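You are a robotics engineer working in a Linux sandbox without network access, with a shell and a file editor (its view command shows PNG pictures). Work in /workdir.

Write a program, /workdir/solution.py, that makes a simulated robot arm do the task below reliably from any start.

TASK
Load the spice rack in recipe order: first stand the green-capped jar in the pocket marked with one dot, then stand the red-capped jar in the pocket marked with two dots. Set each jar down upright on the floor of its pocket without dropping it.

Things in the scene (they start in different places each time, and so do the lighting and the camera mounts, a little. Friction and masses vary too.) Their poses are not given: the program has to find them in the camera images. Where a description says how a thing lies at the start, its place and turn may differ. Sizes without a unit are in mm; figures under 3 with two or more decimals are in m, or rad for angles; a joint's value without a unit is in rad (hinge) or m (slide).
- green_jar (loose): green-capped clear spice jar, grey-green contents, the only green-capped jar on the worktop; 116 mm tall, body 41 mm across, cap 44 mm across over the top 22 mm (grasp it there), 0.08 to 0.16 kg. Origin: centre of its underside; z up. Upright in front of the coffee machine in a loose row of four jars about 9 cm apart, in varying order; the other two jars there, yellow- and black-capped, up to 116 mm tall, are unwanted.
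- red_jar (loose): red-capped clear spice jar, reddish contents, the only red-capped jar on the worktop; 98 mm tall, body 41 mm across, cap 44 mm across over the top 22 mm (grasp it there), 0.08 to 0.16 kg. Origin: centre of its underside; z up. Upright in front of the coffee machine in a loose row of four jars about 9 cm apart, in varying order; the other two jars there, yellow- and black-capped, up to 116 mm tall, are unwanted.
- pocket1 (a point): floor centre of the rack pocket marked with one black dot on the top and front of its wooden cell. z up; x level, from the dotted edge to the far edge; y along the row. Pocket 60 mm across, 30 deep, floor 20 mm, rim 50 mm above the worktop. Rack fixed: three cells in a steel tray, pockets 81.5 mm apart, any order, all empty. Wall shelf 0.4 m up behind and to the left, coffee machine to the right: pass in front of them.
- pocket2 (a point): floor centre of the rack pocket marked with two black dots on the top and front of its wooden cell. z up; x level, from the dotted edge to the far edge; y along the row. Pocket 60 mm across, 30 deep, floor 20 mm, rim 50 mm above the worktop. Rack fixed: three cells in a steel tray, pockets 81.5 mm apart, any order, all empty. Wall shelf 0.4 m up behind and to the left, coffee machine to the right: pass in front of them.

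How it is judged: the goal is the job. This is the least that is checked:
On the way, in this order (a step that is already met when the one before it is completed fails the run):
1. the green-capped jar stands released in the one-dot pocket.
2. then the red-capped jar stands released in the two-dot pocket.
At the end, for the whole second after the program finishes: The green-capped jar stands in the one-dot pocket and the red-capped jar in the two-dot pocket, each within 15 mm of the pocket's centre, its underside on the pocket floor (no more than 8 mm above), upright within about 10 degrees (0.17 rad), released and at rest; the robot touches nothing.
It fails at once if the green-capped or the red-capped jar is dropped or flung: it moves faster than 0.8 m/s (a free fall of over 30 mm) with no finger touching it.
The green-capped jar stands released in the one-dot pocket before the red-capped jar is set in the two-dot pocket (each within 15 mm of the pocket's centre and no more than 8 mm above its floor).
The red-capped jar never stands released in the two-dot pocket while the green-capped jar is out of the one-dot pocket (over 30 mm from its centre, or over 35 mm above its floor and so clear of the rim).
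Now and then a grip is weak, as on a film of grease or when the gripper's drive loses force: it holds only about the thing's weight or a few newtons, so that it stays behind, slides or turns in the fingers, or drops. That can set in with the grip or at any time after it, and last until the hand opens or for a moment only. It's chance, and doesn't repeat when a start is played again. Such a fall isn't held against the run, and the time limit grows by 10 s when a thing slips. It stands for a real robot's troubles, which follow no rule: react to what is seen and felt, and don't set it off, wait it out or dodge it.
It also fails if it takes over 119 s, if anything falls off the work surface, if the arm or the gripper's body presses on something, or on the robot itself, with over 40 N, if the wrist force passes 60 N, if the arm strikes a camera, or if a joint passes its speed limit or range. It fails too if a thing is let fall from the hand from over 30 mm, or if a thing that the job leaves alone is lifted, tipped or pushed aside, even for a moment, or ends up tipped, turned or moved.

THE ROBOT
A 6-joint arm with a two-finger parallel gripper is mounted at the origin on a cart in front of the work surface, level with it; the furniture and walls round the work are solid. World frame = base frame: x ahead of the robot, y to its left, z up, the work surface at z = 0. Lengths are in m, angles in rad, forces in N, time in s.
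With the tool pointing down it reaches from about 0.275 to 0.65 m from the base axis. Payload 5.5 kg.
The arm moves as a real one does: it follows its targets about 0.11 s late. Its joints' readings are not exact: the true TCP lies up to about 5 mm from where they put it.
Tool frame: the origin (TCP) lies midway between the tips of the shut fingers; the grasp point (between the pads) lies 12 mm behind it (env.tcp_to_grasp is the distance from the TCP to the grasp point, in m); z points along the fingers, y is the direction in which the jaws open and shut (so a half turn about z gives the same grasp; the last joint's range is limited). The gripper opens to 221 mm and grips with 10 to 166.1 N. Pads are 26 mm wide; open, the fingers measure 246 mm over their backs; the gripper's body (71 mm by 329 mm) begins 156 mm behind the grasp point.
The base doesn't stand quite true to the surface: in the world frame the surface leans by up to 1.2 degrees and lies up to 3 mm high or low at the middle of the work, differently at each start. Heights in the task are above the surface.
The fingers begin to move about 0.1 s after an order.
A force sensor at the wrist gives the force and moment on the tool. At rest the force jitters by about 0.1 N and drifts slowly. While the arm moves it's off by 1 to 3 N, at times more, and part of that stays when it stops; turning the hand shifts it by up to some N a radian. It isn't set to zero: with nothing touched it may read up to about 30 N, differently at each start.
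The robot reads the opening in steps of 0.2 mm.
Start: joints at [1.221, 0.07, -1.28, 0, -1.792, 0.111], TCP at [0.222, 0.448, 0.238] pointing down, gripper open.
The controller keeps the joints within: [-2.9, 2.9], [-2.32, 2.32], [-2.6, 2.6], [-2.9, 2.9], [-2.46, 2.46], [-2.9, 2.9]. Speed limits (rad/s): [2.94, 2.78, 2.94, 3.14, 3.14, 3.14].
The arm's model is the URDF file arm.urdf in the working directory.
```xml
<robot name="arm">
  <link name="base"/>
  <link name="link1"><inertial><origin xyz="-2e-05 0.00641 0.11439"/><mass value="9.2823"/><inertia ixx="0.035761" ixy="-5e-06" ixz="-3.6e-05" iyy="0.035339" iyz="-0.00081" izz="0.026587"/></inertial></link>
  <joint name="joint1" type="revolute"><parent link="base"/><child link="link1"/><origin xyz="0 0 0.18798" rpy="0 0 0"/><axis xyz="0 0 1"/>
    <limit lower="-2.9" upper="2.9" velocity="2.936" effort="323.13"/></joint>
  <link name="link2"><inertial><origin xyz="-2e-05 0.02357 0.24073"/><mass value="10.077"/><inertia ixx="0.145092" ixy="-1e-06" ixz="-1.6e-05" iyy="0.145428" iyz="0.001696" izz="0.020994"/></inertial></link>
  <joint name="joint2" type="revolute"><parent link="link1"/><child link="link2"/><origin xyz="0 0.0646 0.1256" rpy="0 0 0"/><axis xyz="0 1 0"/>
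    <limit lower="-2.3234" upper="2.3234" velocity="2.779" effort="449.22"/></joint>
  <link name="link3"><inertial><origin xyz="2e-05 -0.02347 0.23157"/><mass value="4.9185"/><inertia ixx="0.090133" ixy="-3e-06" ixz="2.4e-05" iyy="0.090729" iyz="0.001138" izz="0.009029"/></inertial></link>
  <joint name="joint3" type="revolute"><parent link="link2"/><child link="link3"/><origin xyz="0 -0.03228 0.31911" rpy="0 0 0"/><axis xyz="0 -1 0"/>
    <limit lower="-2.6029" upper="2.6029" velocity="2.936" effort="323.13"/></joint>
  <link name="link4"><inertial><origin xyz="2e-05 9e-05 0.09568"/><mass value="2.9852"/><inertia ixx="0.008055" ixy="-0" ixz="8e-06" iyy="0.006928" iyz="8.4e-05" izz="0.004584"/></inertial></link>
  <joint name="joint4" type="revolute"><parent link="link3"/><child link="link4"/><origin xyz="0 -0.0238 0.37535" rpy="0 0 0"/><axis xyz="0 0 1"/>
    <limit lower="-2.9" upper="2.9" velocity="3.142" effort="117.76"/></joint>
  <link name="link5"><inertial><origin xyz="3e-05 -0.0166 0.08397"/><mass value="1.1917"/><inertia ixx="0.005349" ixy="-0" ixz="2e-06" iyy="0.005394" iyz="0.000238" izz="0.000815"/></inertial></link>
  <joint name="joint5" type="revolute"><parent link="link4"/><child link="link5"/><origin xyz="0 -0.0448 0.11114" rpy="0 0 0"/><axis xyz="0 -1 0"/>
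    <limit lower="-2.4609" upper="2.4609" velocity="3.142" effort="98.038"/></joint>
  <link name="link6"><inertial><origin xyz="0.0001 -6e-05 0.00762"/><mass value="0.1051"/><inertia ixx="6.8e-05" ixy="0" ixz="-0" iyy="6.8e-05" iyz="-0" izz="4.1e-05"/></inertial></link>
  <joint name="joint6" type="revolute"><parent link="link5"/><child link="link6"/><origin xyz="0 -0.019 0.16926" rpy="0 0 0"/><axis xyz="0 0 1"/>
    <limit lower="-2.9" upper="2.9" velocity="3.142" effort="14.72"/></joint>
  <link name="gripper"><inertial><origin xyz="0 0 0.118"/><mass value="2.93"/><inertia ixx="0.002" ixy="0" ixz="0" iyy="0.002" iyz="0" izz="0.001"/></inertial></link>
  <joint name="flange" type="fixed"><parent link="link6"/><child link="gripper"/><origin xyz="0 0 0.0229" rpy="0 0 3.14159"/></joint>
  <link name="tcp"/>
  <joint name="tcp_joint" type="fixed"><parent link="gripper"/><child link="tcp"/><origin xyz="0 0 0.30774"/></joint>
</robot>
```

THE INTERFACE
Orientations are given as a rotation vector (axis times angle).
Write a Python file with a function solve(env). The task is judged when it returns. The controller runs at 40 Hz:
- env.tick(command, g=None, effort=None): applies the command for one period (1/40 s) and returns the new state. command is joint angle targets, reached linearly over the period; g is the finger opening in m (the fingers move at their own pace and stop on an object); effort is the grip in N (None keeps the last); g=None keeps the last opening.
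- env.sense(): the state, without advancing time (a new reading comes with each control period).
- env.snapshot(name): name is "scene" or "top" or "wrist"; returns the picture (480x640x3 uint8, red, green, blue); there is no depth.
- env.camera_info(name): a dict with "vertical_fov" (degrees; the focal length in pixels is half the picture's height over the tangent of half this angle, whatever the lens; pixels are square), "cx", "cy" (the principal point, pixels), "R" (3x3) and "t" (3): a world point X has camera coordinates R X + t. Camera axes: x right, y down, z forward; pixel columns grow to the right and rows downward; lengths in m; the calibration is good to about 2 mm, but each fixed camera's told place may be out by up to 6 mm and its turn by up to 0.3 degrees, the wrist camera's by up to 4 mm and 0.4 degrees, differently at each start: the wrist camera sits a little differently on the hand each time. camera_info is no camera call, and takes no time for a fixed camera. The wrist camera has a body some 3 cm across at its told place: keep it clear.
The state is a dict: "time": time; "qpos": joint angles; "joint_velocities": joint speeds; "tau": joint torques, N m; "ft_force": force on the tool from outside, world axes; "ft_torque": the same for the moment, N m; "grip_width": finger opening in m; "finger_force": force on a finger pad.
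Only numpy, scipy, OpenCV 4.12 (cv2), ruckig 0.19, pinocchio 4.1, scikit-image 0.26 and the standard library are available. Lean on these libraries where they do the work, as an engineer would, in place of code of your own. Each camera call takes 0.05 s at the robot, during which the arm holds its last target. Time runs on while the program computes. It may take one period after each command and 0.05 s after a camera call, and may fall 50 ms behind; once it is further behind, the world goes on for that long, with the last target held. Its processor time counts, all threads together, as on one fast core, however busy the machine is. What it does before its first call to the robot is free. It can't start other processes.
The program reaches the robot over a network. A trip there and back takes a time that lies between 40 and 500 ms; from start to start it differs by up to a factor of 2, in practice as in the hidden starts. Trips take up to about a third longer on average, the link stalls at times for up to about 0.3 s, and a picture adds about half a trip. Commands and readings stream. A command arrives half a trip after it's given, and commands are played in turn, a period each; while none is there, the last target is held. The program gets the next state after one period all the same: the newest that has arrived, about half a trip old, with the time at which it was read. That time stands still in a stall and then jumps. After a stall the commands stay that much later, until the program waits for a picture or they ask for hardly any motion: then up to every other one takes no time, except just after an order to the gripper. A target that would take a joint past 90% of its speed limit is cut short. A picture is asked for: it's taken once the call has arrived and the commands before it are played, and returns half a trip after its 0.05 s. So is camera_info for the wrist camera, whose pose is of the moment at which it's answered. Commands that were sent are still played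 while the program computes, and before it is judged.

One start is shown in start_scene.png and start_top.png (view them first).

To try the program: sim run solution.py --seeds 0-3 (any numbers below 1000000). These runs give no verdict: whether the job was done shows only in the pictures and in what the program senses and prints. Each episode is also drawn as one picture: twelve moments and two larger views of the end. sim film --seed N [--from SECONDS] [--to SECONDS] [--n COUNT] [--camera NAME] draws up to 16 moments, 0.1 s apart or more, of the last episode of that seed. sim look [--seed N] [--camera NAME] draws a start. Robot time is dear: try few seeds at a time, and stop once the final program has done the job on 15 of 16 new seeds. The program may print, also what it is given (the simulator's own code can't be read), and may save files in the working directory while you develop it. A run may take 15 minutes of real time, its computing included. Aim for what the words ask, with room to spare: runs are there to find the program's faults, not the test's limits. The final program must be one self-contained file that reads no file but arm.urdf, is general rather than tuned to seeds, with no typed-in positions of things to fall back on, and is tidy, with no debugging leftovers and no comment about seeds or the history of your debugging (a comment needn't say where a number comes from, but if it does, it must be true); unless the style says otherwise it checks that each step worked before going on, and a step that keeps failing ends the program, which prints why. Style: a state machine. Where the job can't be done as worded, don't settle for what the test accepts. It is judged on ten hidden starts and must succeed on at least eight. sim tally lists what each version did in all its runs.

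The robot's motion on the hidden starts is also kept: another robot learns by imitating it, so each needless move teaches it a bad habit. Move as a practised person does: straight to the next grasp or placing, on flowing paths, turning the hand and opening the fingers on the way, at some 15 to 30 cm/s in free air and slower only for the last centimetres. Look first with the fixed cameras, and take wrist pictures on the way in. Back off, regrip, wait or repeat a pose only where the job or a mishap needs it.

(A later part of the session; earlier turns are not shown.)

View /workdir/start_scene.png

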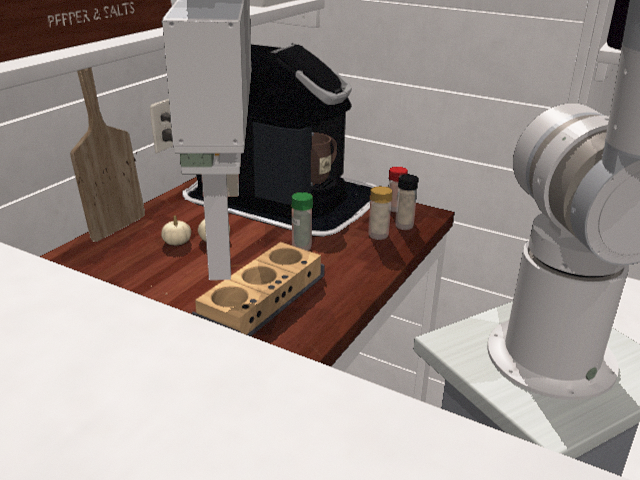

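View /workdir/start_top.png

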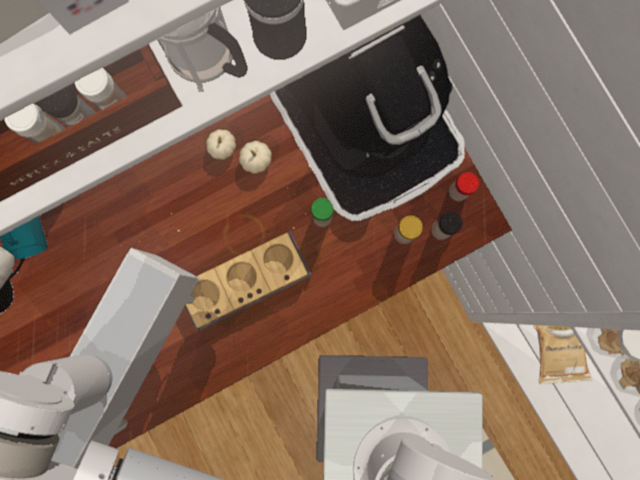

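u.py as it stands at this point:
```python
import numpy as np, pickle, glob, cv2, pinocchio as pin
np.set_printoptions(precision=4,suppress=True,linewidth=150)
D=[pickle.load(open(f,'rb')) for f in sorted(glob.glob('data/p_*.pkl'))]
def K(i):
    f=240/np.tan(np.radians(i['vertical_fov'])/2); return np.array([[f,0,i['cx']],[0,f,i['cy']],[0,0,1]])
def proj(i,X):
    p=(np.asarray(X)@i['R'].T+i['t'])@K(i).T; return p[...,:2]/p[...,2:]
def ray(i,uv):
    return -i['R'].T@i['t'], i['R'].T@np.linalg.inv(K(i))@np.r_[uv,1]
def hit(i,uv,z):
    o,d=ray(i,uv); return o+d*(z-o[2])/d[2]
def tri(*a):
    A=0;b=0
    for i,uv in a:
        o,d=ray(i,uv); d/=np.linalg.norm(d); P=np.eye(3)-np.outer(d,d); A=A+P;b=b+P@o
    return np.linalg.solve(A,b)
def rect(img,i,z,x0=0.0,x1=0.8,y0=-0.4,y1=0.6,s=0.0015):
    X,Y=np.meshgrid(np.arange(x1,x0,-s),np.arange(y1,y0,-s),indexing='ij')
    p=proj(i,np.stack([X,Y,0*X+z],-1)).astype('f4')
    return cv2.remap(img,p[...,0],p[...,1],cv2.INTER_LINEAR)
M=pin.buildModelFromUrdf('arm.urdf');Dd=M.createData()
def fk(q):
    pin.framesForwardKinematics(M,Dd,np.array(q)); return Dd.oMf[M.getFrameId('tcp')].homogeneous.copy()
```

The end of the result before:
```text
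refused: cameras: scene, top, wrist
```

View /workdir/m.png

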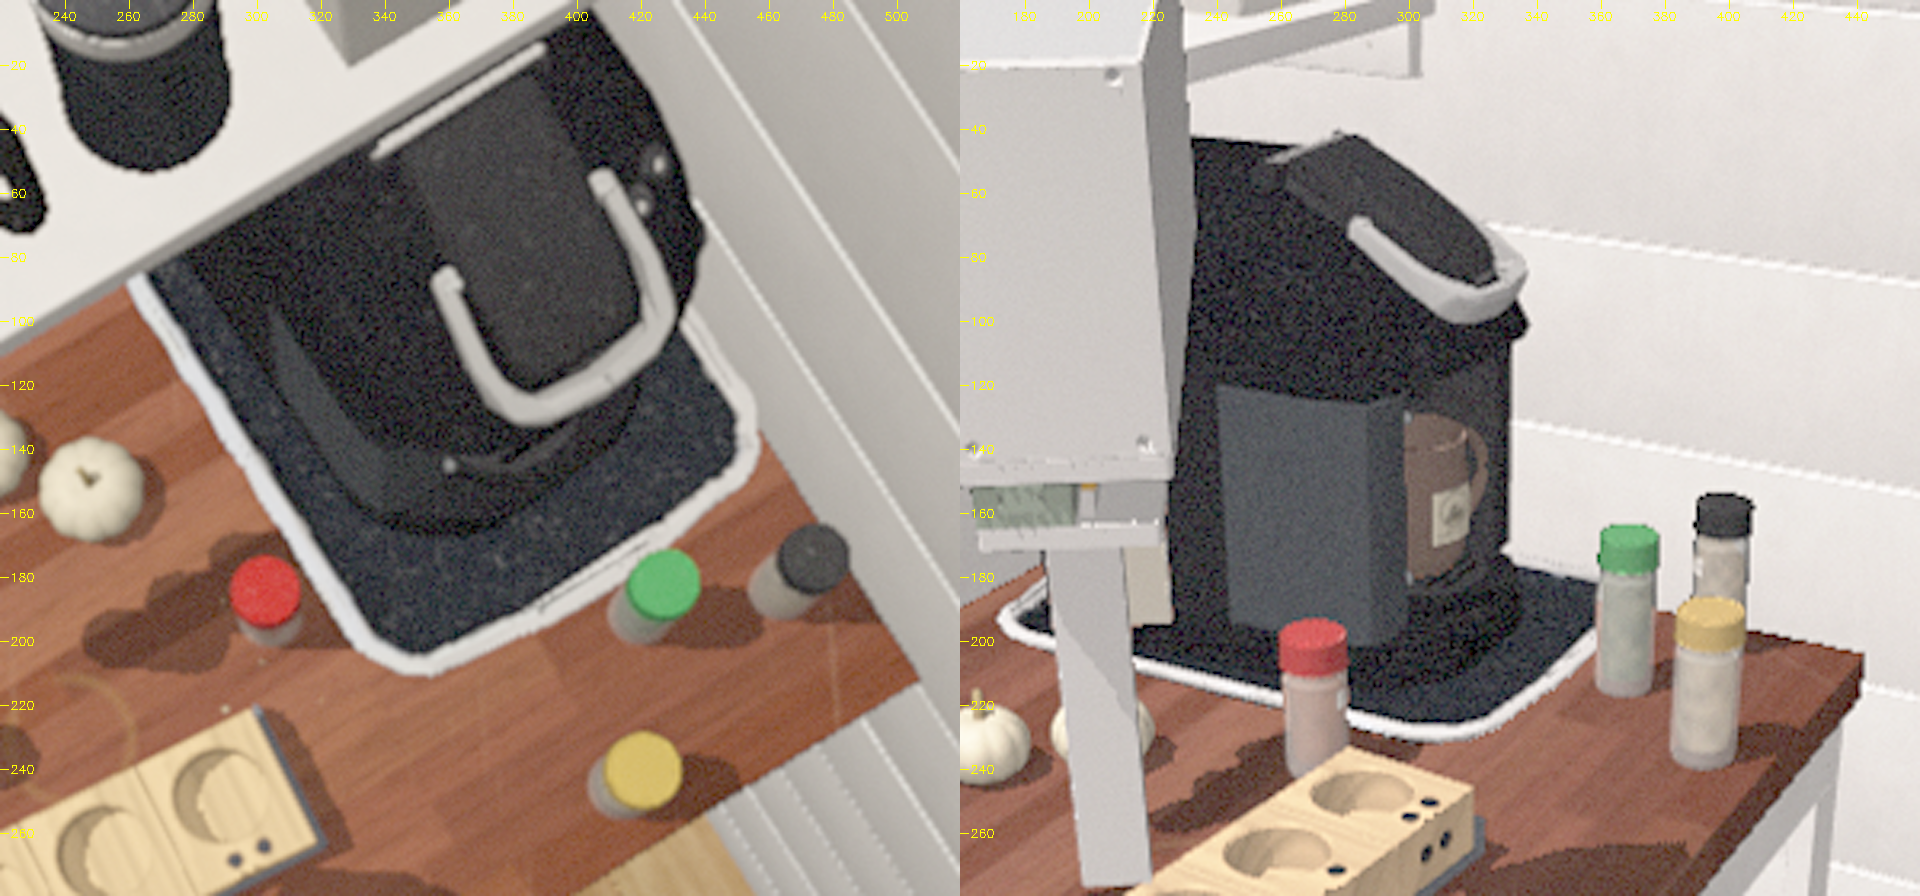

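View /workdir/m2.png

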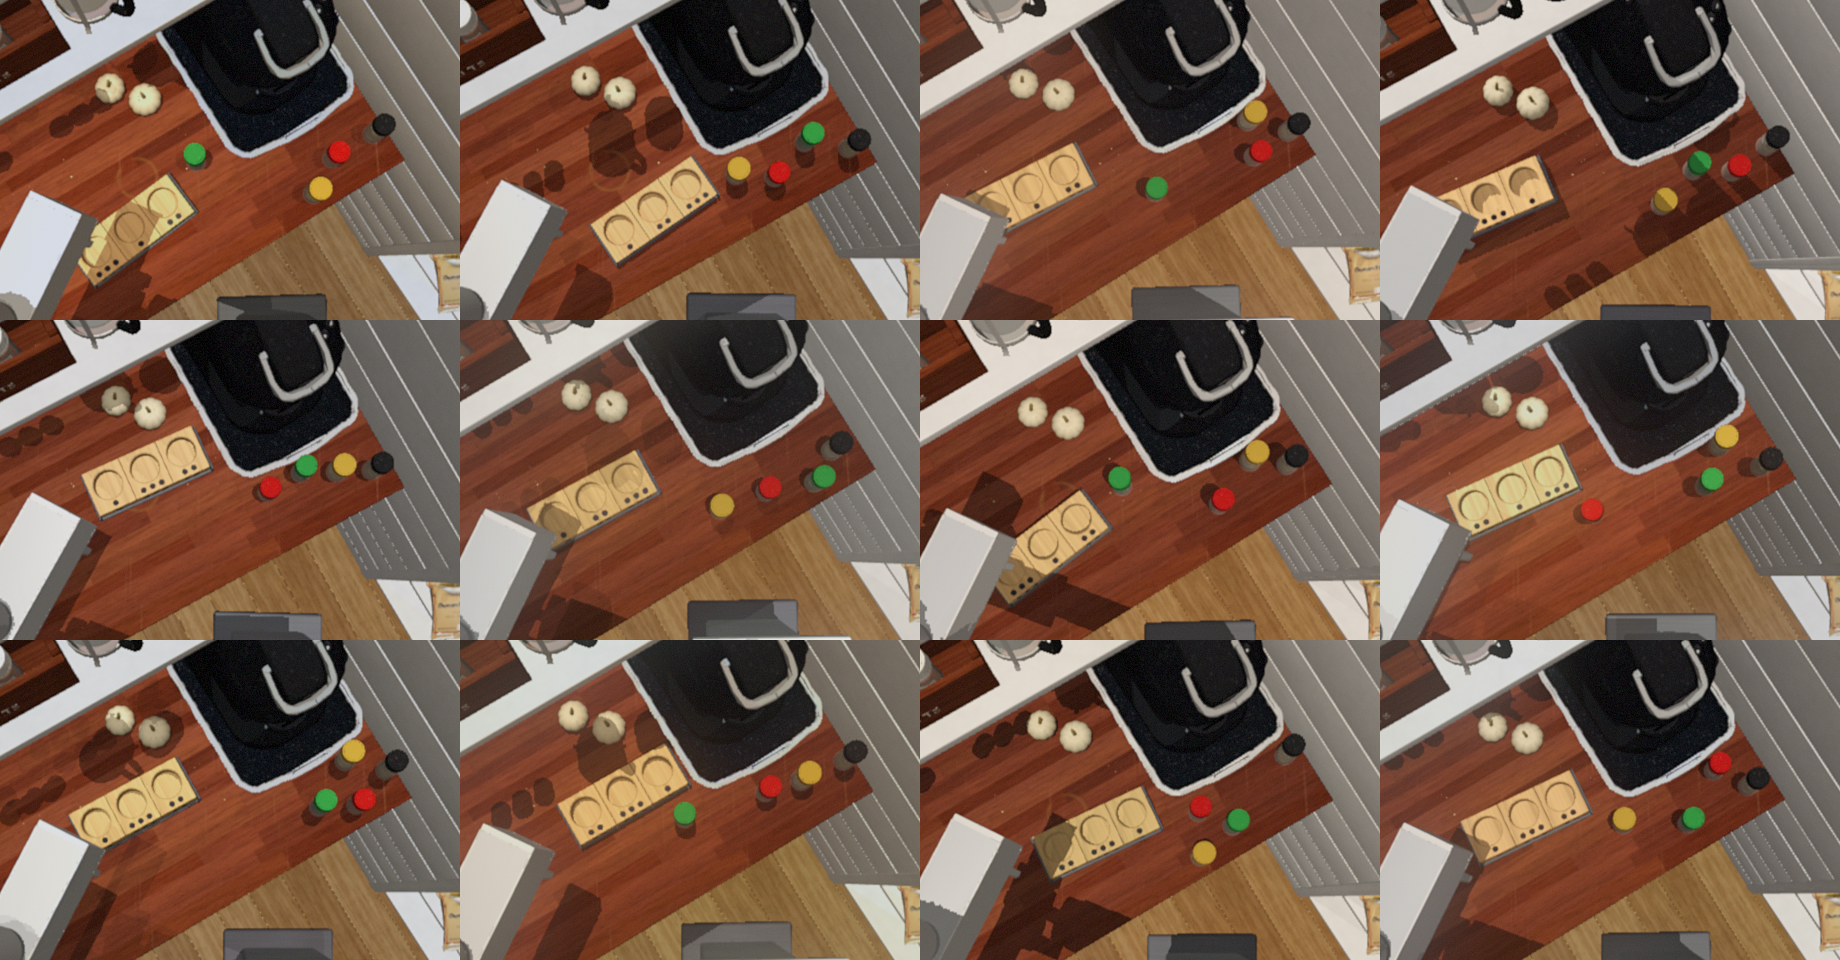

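```bash
cd /workdir; cat >> u.py <<'E'
A=np.radians(30); RC=np.array([[np.cos(A),np.sin(A),0],[-np.sin(A),np.cos(A),0],[0,0,1]])
def rectf(img,i,f,a,b):
    X,Y=np.meshgrid(a,b); p=proj(i,f(X,Y)@RC).astype('f4')
    return cv2.remap(img,p[...,0],p[...,1],cv2.INTER_LINEAR)
E
python -c "
from u import *
d=D[3];T=d['top_i'];S=d['scene_i']
for n,a,b in [('handleL',(359,87),(284,71)),('handleR',(408,57),(324,70)),('hingeL',(337,48),(256,50)),('hingeR',(390,14),(279,42)),('handle fl',(383,129),(315,98)),('handle fr',(428,103),(335,87)),('corner',(507,212),(442,204)),('mat fl',(348,210),(312,229)),('tank top front',(360,145),(299,129)),('bulge',(440,73),(337,101)),('green',(427,182),(369,167)),('red',(303,183),(270,197))]:
    X=tri((T,a),(S,b)); print(n,RC@X,proj(T,X)-a,proj(S,X)-b)
for d in D:
  T=d['top_i']
print([RC@hit(D[3]['top_i'],p,0) for p in [(507,212),(400,279),(458,135)]])
d=D[3];T=d['top_i'];S=d['scene_i']
print('shelf',[RC@hit(T,p,0.4) for p in [(220,111),(400,4)]],[RC@hit(S,p,0.4) for p in [(232,26),(302,8),(10,80)]])
print('wall pt', [RC@hit(S,p,z) for p,z in [((303,22),0.35)]])
rows=[]
for c in [-0.42,-0.44,-0.46,-0.48]:
    f=lambda X,Y:np.stack([X,0*X+c,Y],-1)
    a=np.arange(0.0,0.6,0.0025);b=np.arange(1,-0.4,-0.002)
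    rows.append(np.hstack([rectf(d['top'],T,f,a,b),rectf(d['scene'],S,f,a[::-1],b)]))
cv2.imwrite('m.png',np.hstack(rows)[...,::-1])
"
```

View /workdir/m.png

```text
handleL [ 0.6243 -0.2513  0.3052] [0.4229 0.2455] [-0.3871 -0.0444]
handleR [ 0.6113 -0.3623  0.2853] [10.4746  6.817 ] [-9.4577 -1.0177]
hingeL [ 0.6881 -0.2474  0.3434] [0.2319 0.13  ] [-0.2027 -0.0317]
hingeR [ 0.6935 -0.3512  0.3391] [-0.4001 -0.2337] [0.3364 0.0422]
handle fl [ 0.5534 -0.257   0.2549] [-0.0952 -0.0577] [0.092  0.0064]
handle fr [ 0.5516 -0.3474  0.2554] [-0.4093 -0.2541] [0.3799 0.0169]
corner [ 0.3168 -0.4408 -0.0201] [-0.2204 -0.1592] [ 0.2434 -0.0115]
mat fl [ 0.5008 -0.1511  0.0069] [-2.8325 -1.6986] [3.2613 0.1561]
tank top front [ 0.5655 -0.2156  0.198 ] [-2.1072 -1.2336] [2.1157 0.1582]
bulge [ 0.5906 -0.4156  0.2006] [3.4911 2.2224] [-3.2191 -0.1894]
green [ 0.4486 -0.3057  0.1004] [0.1529 0.1012] [-0.1627 -0.0018]
red [ 0.5772 -0.0997  0.0878] [0.2531 0.1424] [-0.2801 -0.0279]
[array([ 0.3165, -0.435 ,  0.    ]), array([ 0.3156, -0.1701,  0.    ]), array([ 0.5089, -0.4377,  0.    ])]
shelf [array([ 0.6792, -0.032 ,  0.4   ]), array([ 0.6769, -0.3539,  0.4   ])] [array([ 0.7062, -0.1941,  0.4   ]), array([ 0.6809, -0.4352,  0.4   ]), array([0.7718, 0.2832, 0.4   ])]
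wall pt [array([ 0.7316, -0.527 ,  0.35  ])]
```

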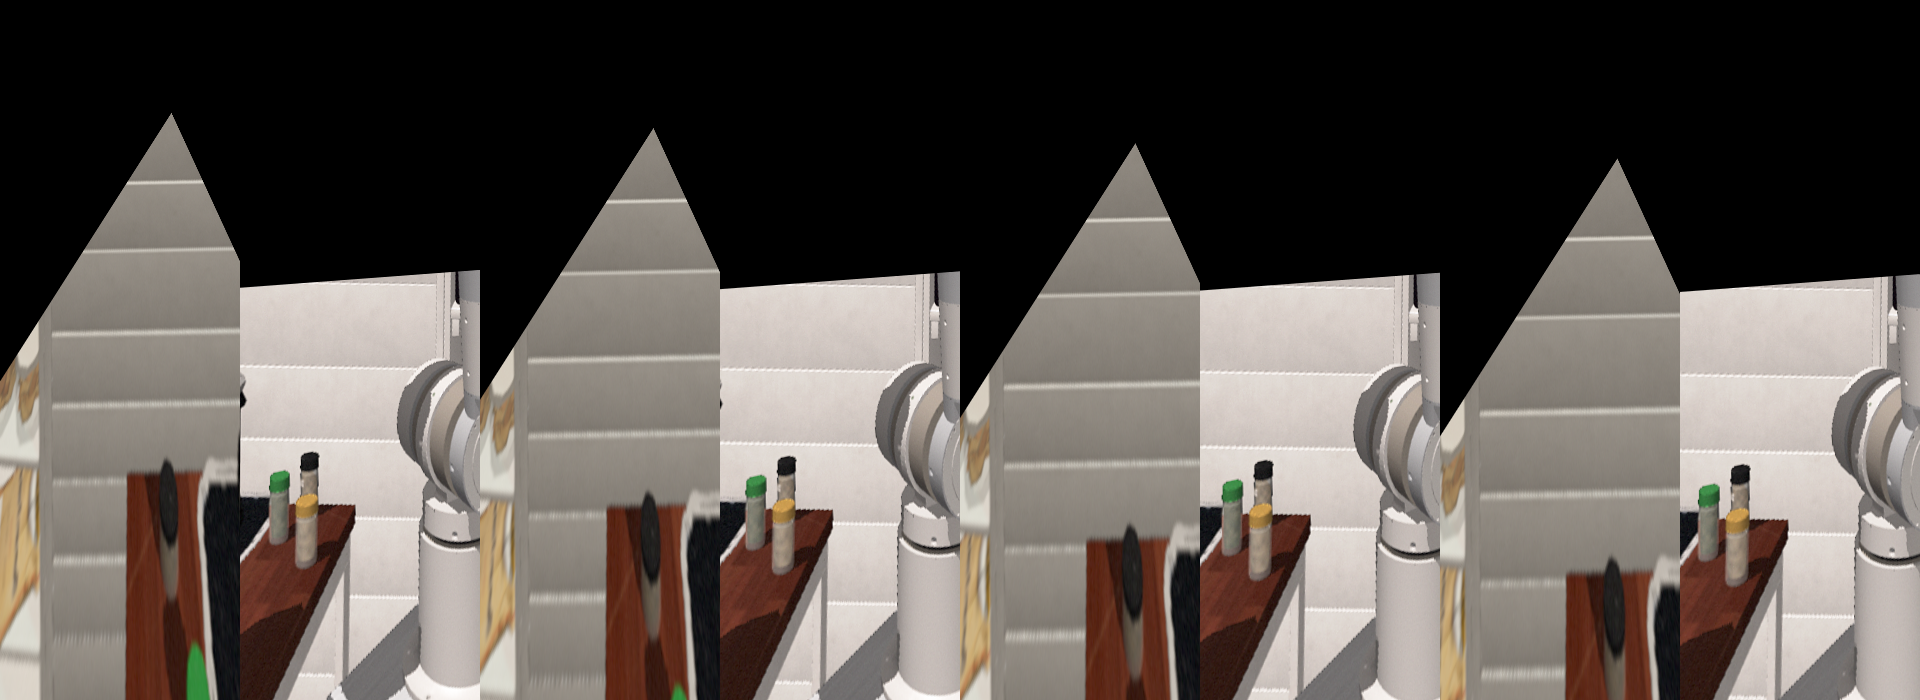

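```bash
cd /workdir; python -c "
from u import *
im=[]
for k,(x0,y0) in [(0,(0.3,0.2)),(1,(0.3,0.2)),(7,(0.33,0.2))]:
    d=D[k]; im.append(rect(d['wrist'],d['wrist_i'],0.05,x0,x0+0.27,y0,y0+0.32,0.0005)[:540,:640])
im2=[]
for k in [3,4,5]:
    d=D[k]; im2.append(rect(d['top'],d['top_i'],0.05,0.3,0.57,0.15,0.47,0.0005)[:540,:640])
cv2.imwrite('m.png',np.vstack([np.hstack(im),np.hstack(im2)])[...,::-1])
im=[]
for k in [3,5,6]:
  d=D[k];T=fk(d['s']['qpos']);s=3
  r=cv2.resize(d['scene'][:320,100:310],None,fx=s,fy=s,interpolation=cv2.INTER_CUBIC)
  def box(hx,y0,y1,z0,z1):
    P=np.array([[x,y,z] for x in (-hx,hx) for y in (y0,y1) for z in (z0,z1)])
    p=(proj(d['scene_i'],P@T[:3,:3].T+T[:3,3])-[100,0]+.5)*s
    for a in range(8):
      for b in (1,2,4):
        if a&b: cv2.line(r,tuple(p[a].astype(int)),tuple(p[a^b].astype(int)),(255,0,255))
  box(.0355,-.1645,.1645,-.168,-.308);box(.013,-.123,-.1105,0,-.13);box(.013,.1105,.123,0,-.13)
  im.append(r)
cv2.imwrite('m2.png',np.hstack(im)[...,::-1])
"
```

View /workdir/m.png

View /workdir/m2.png

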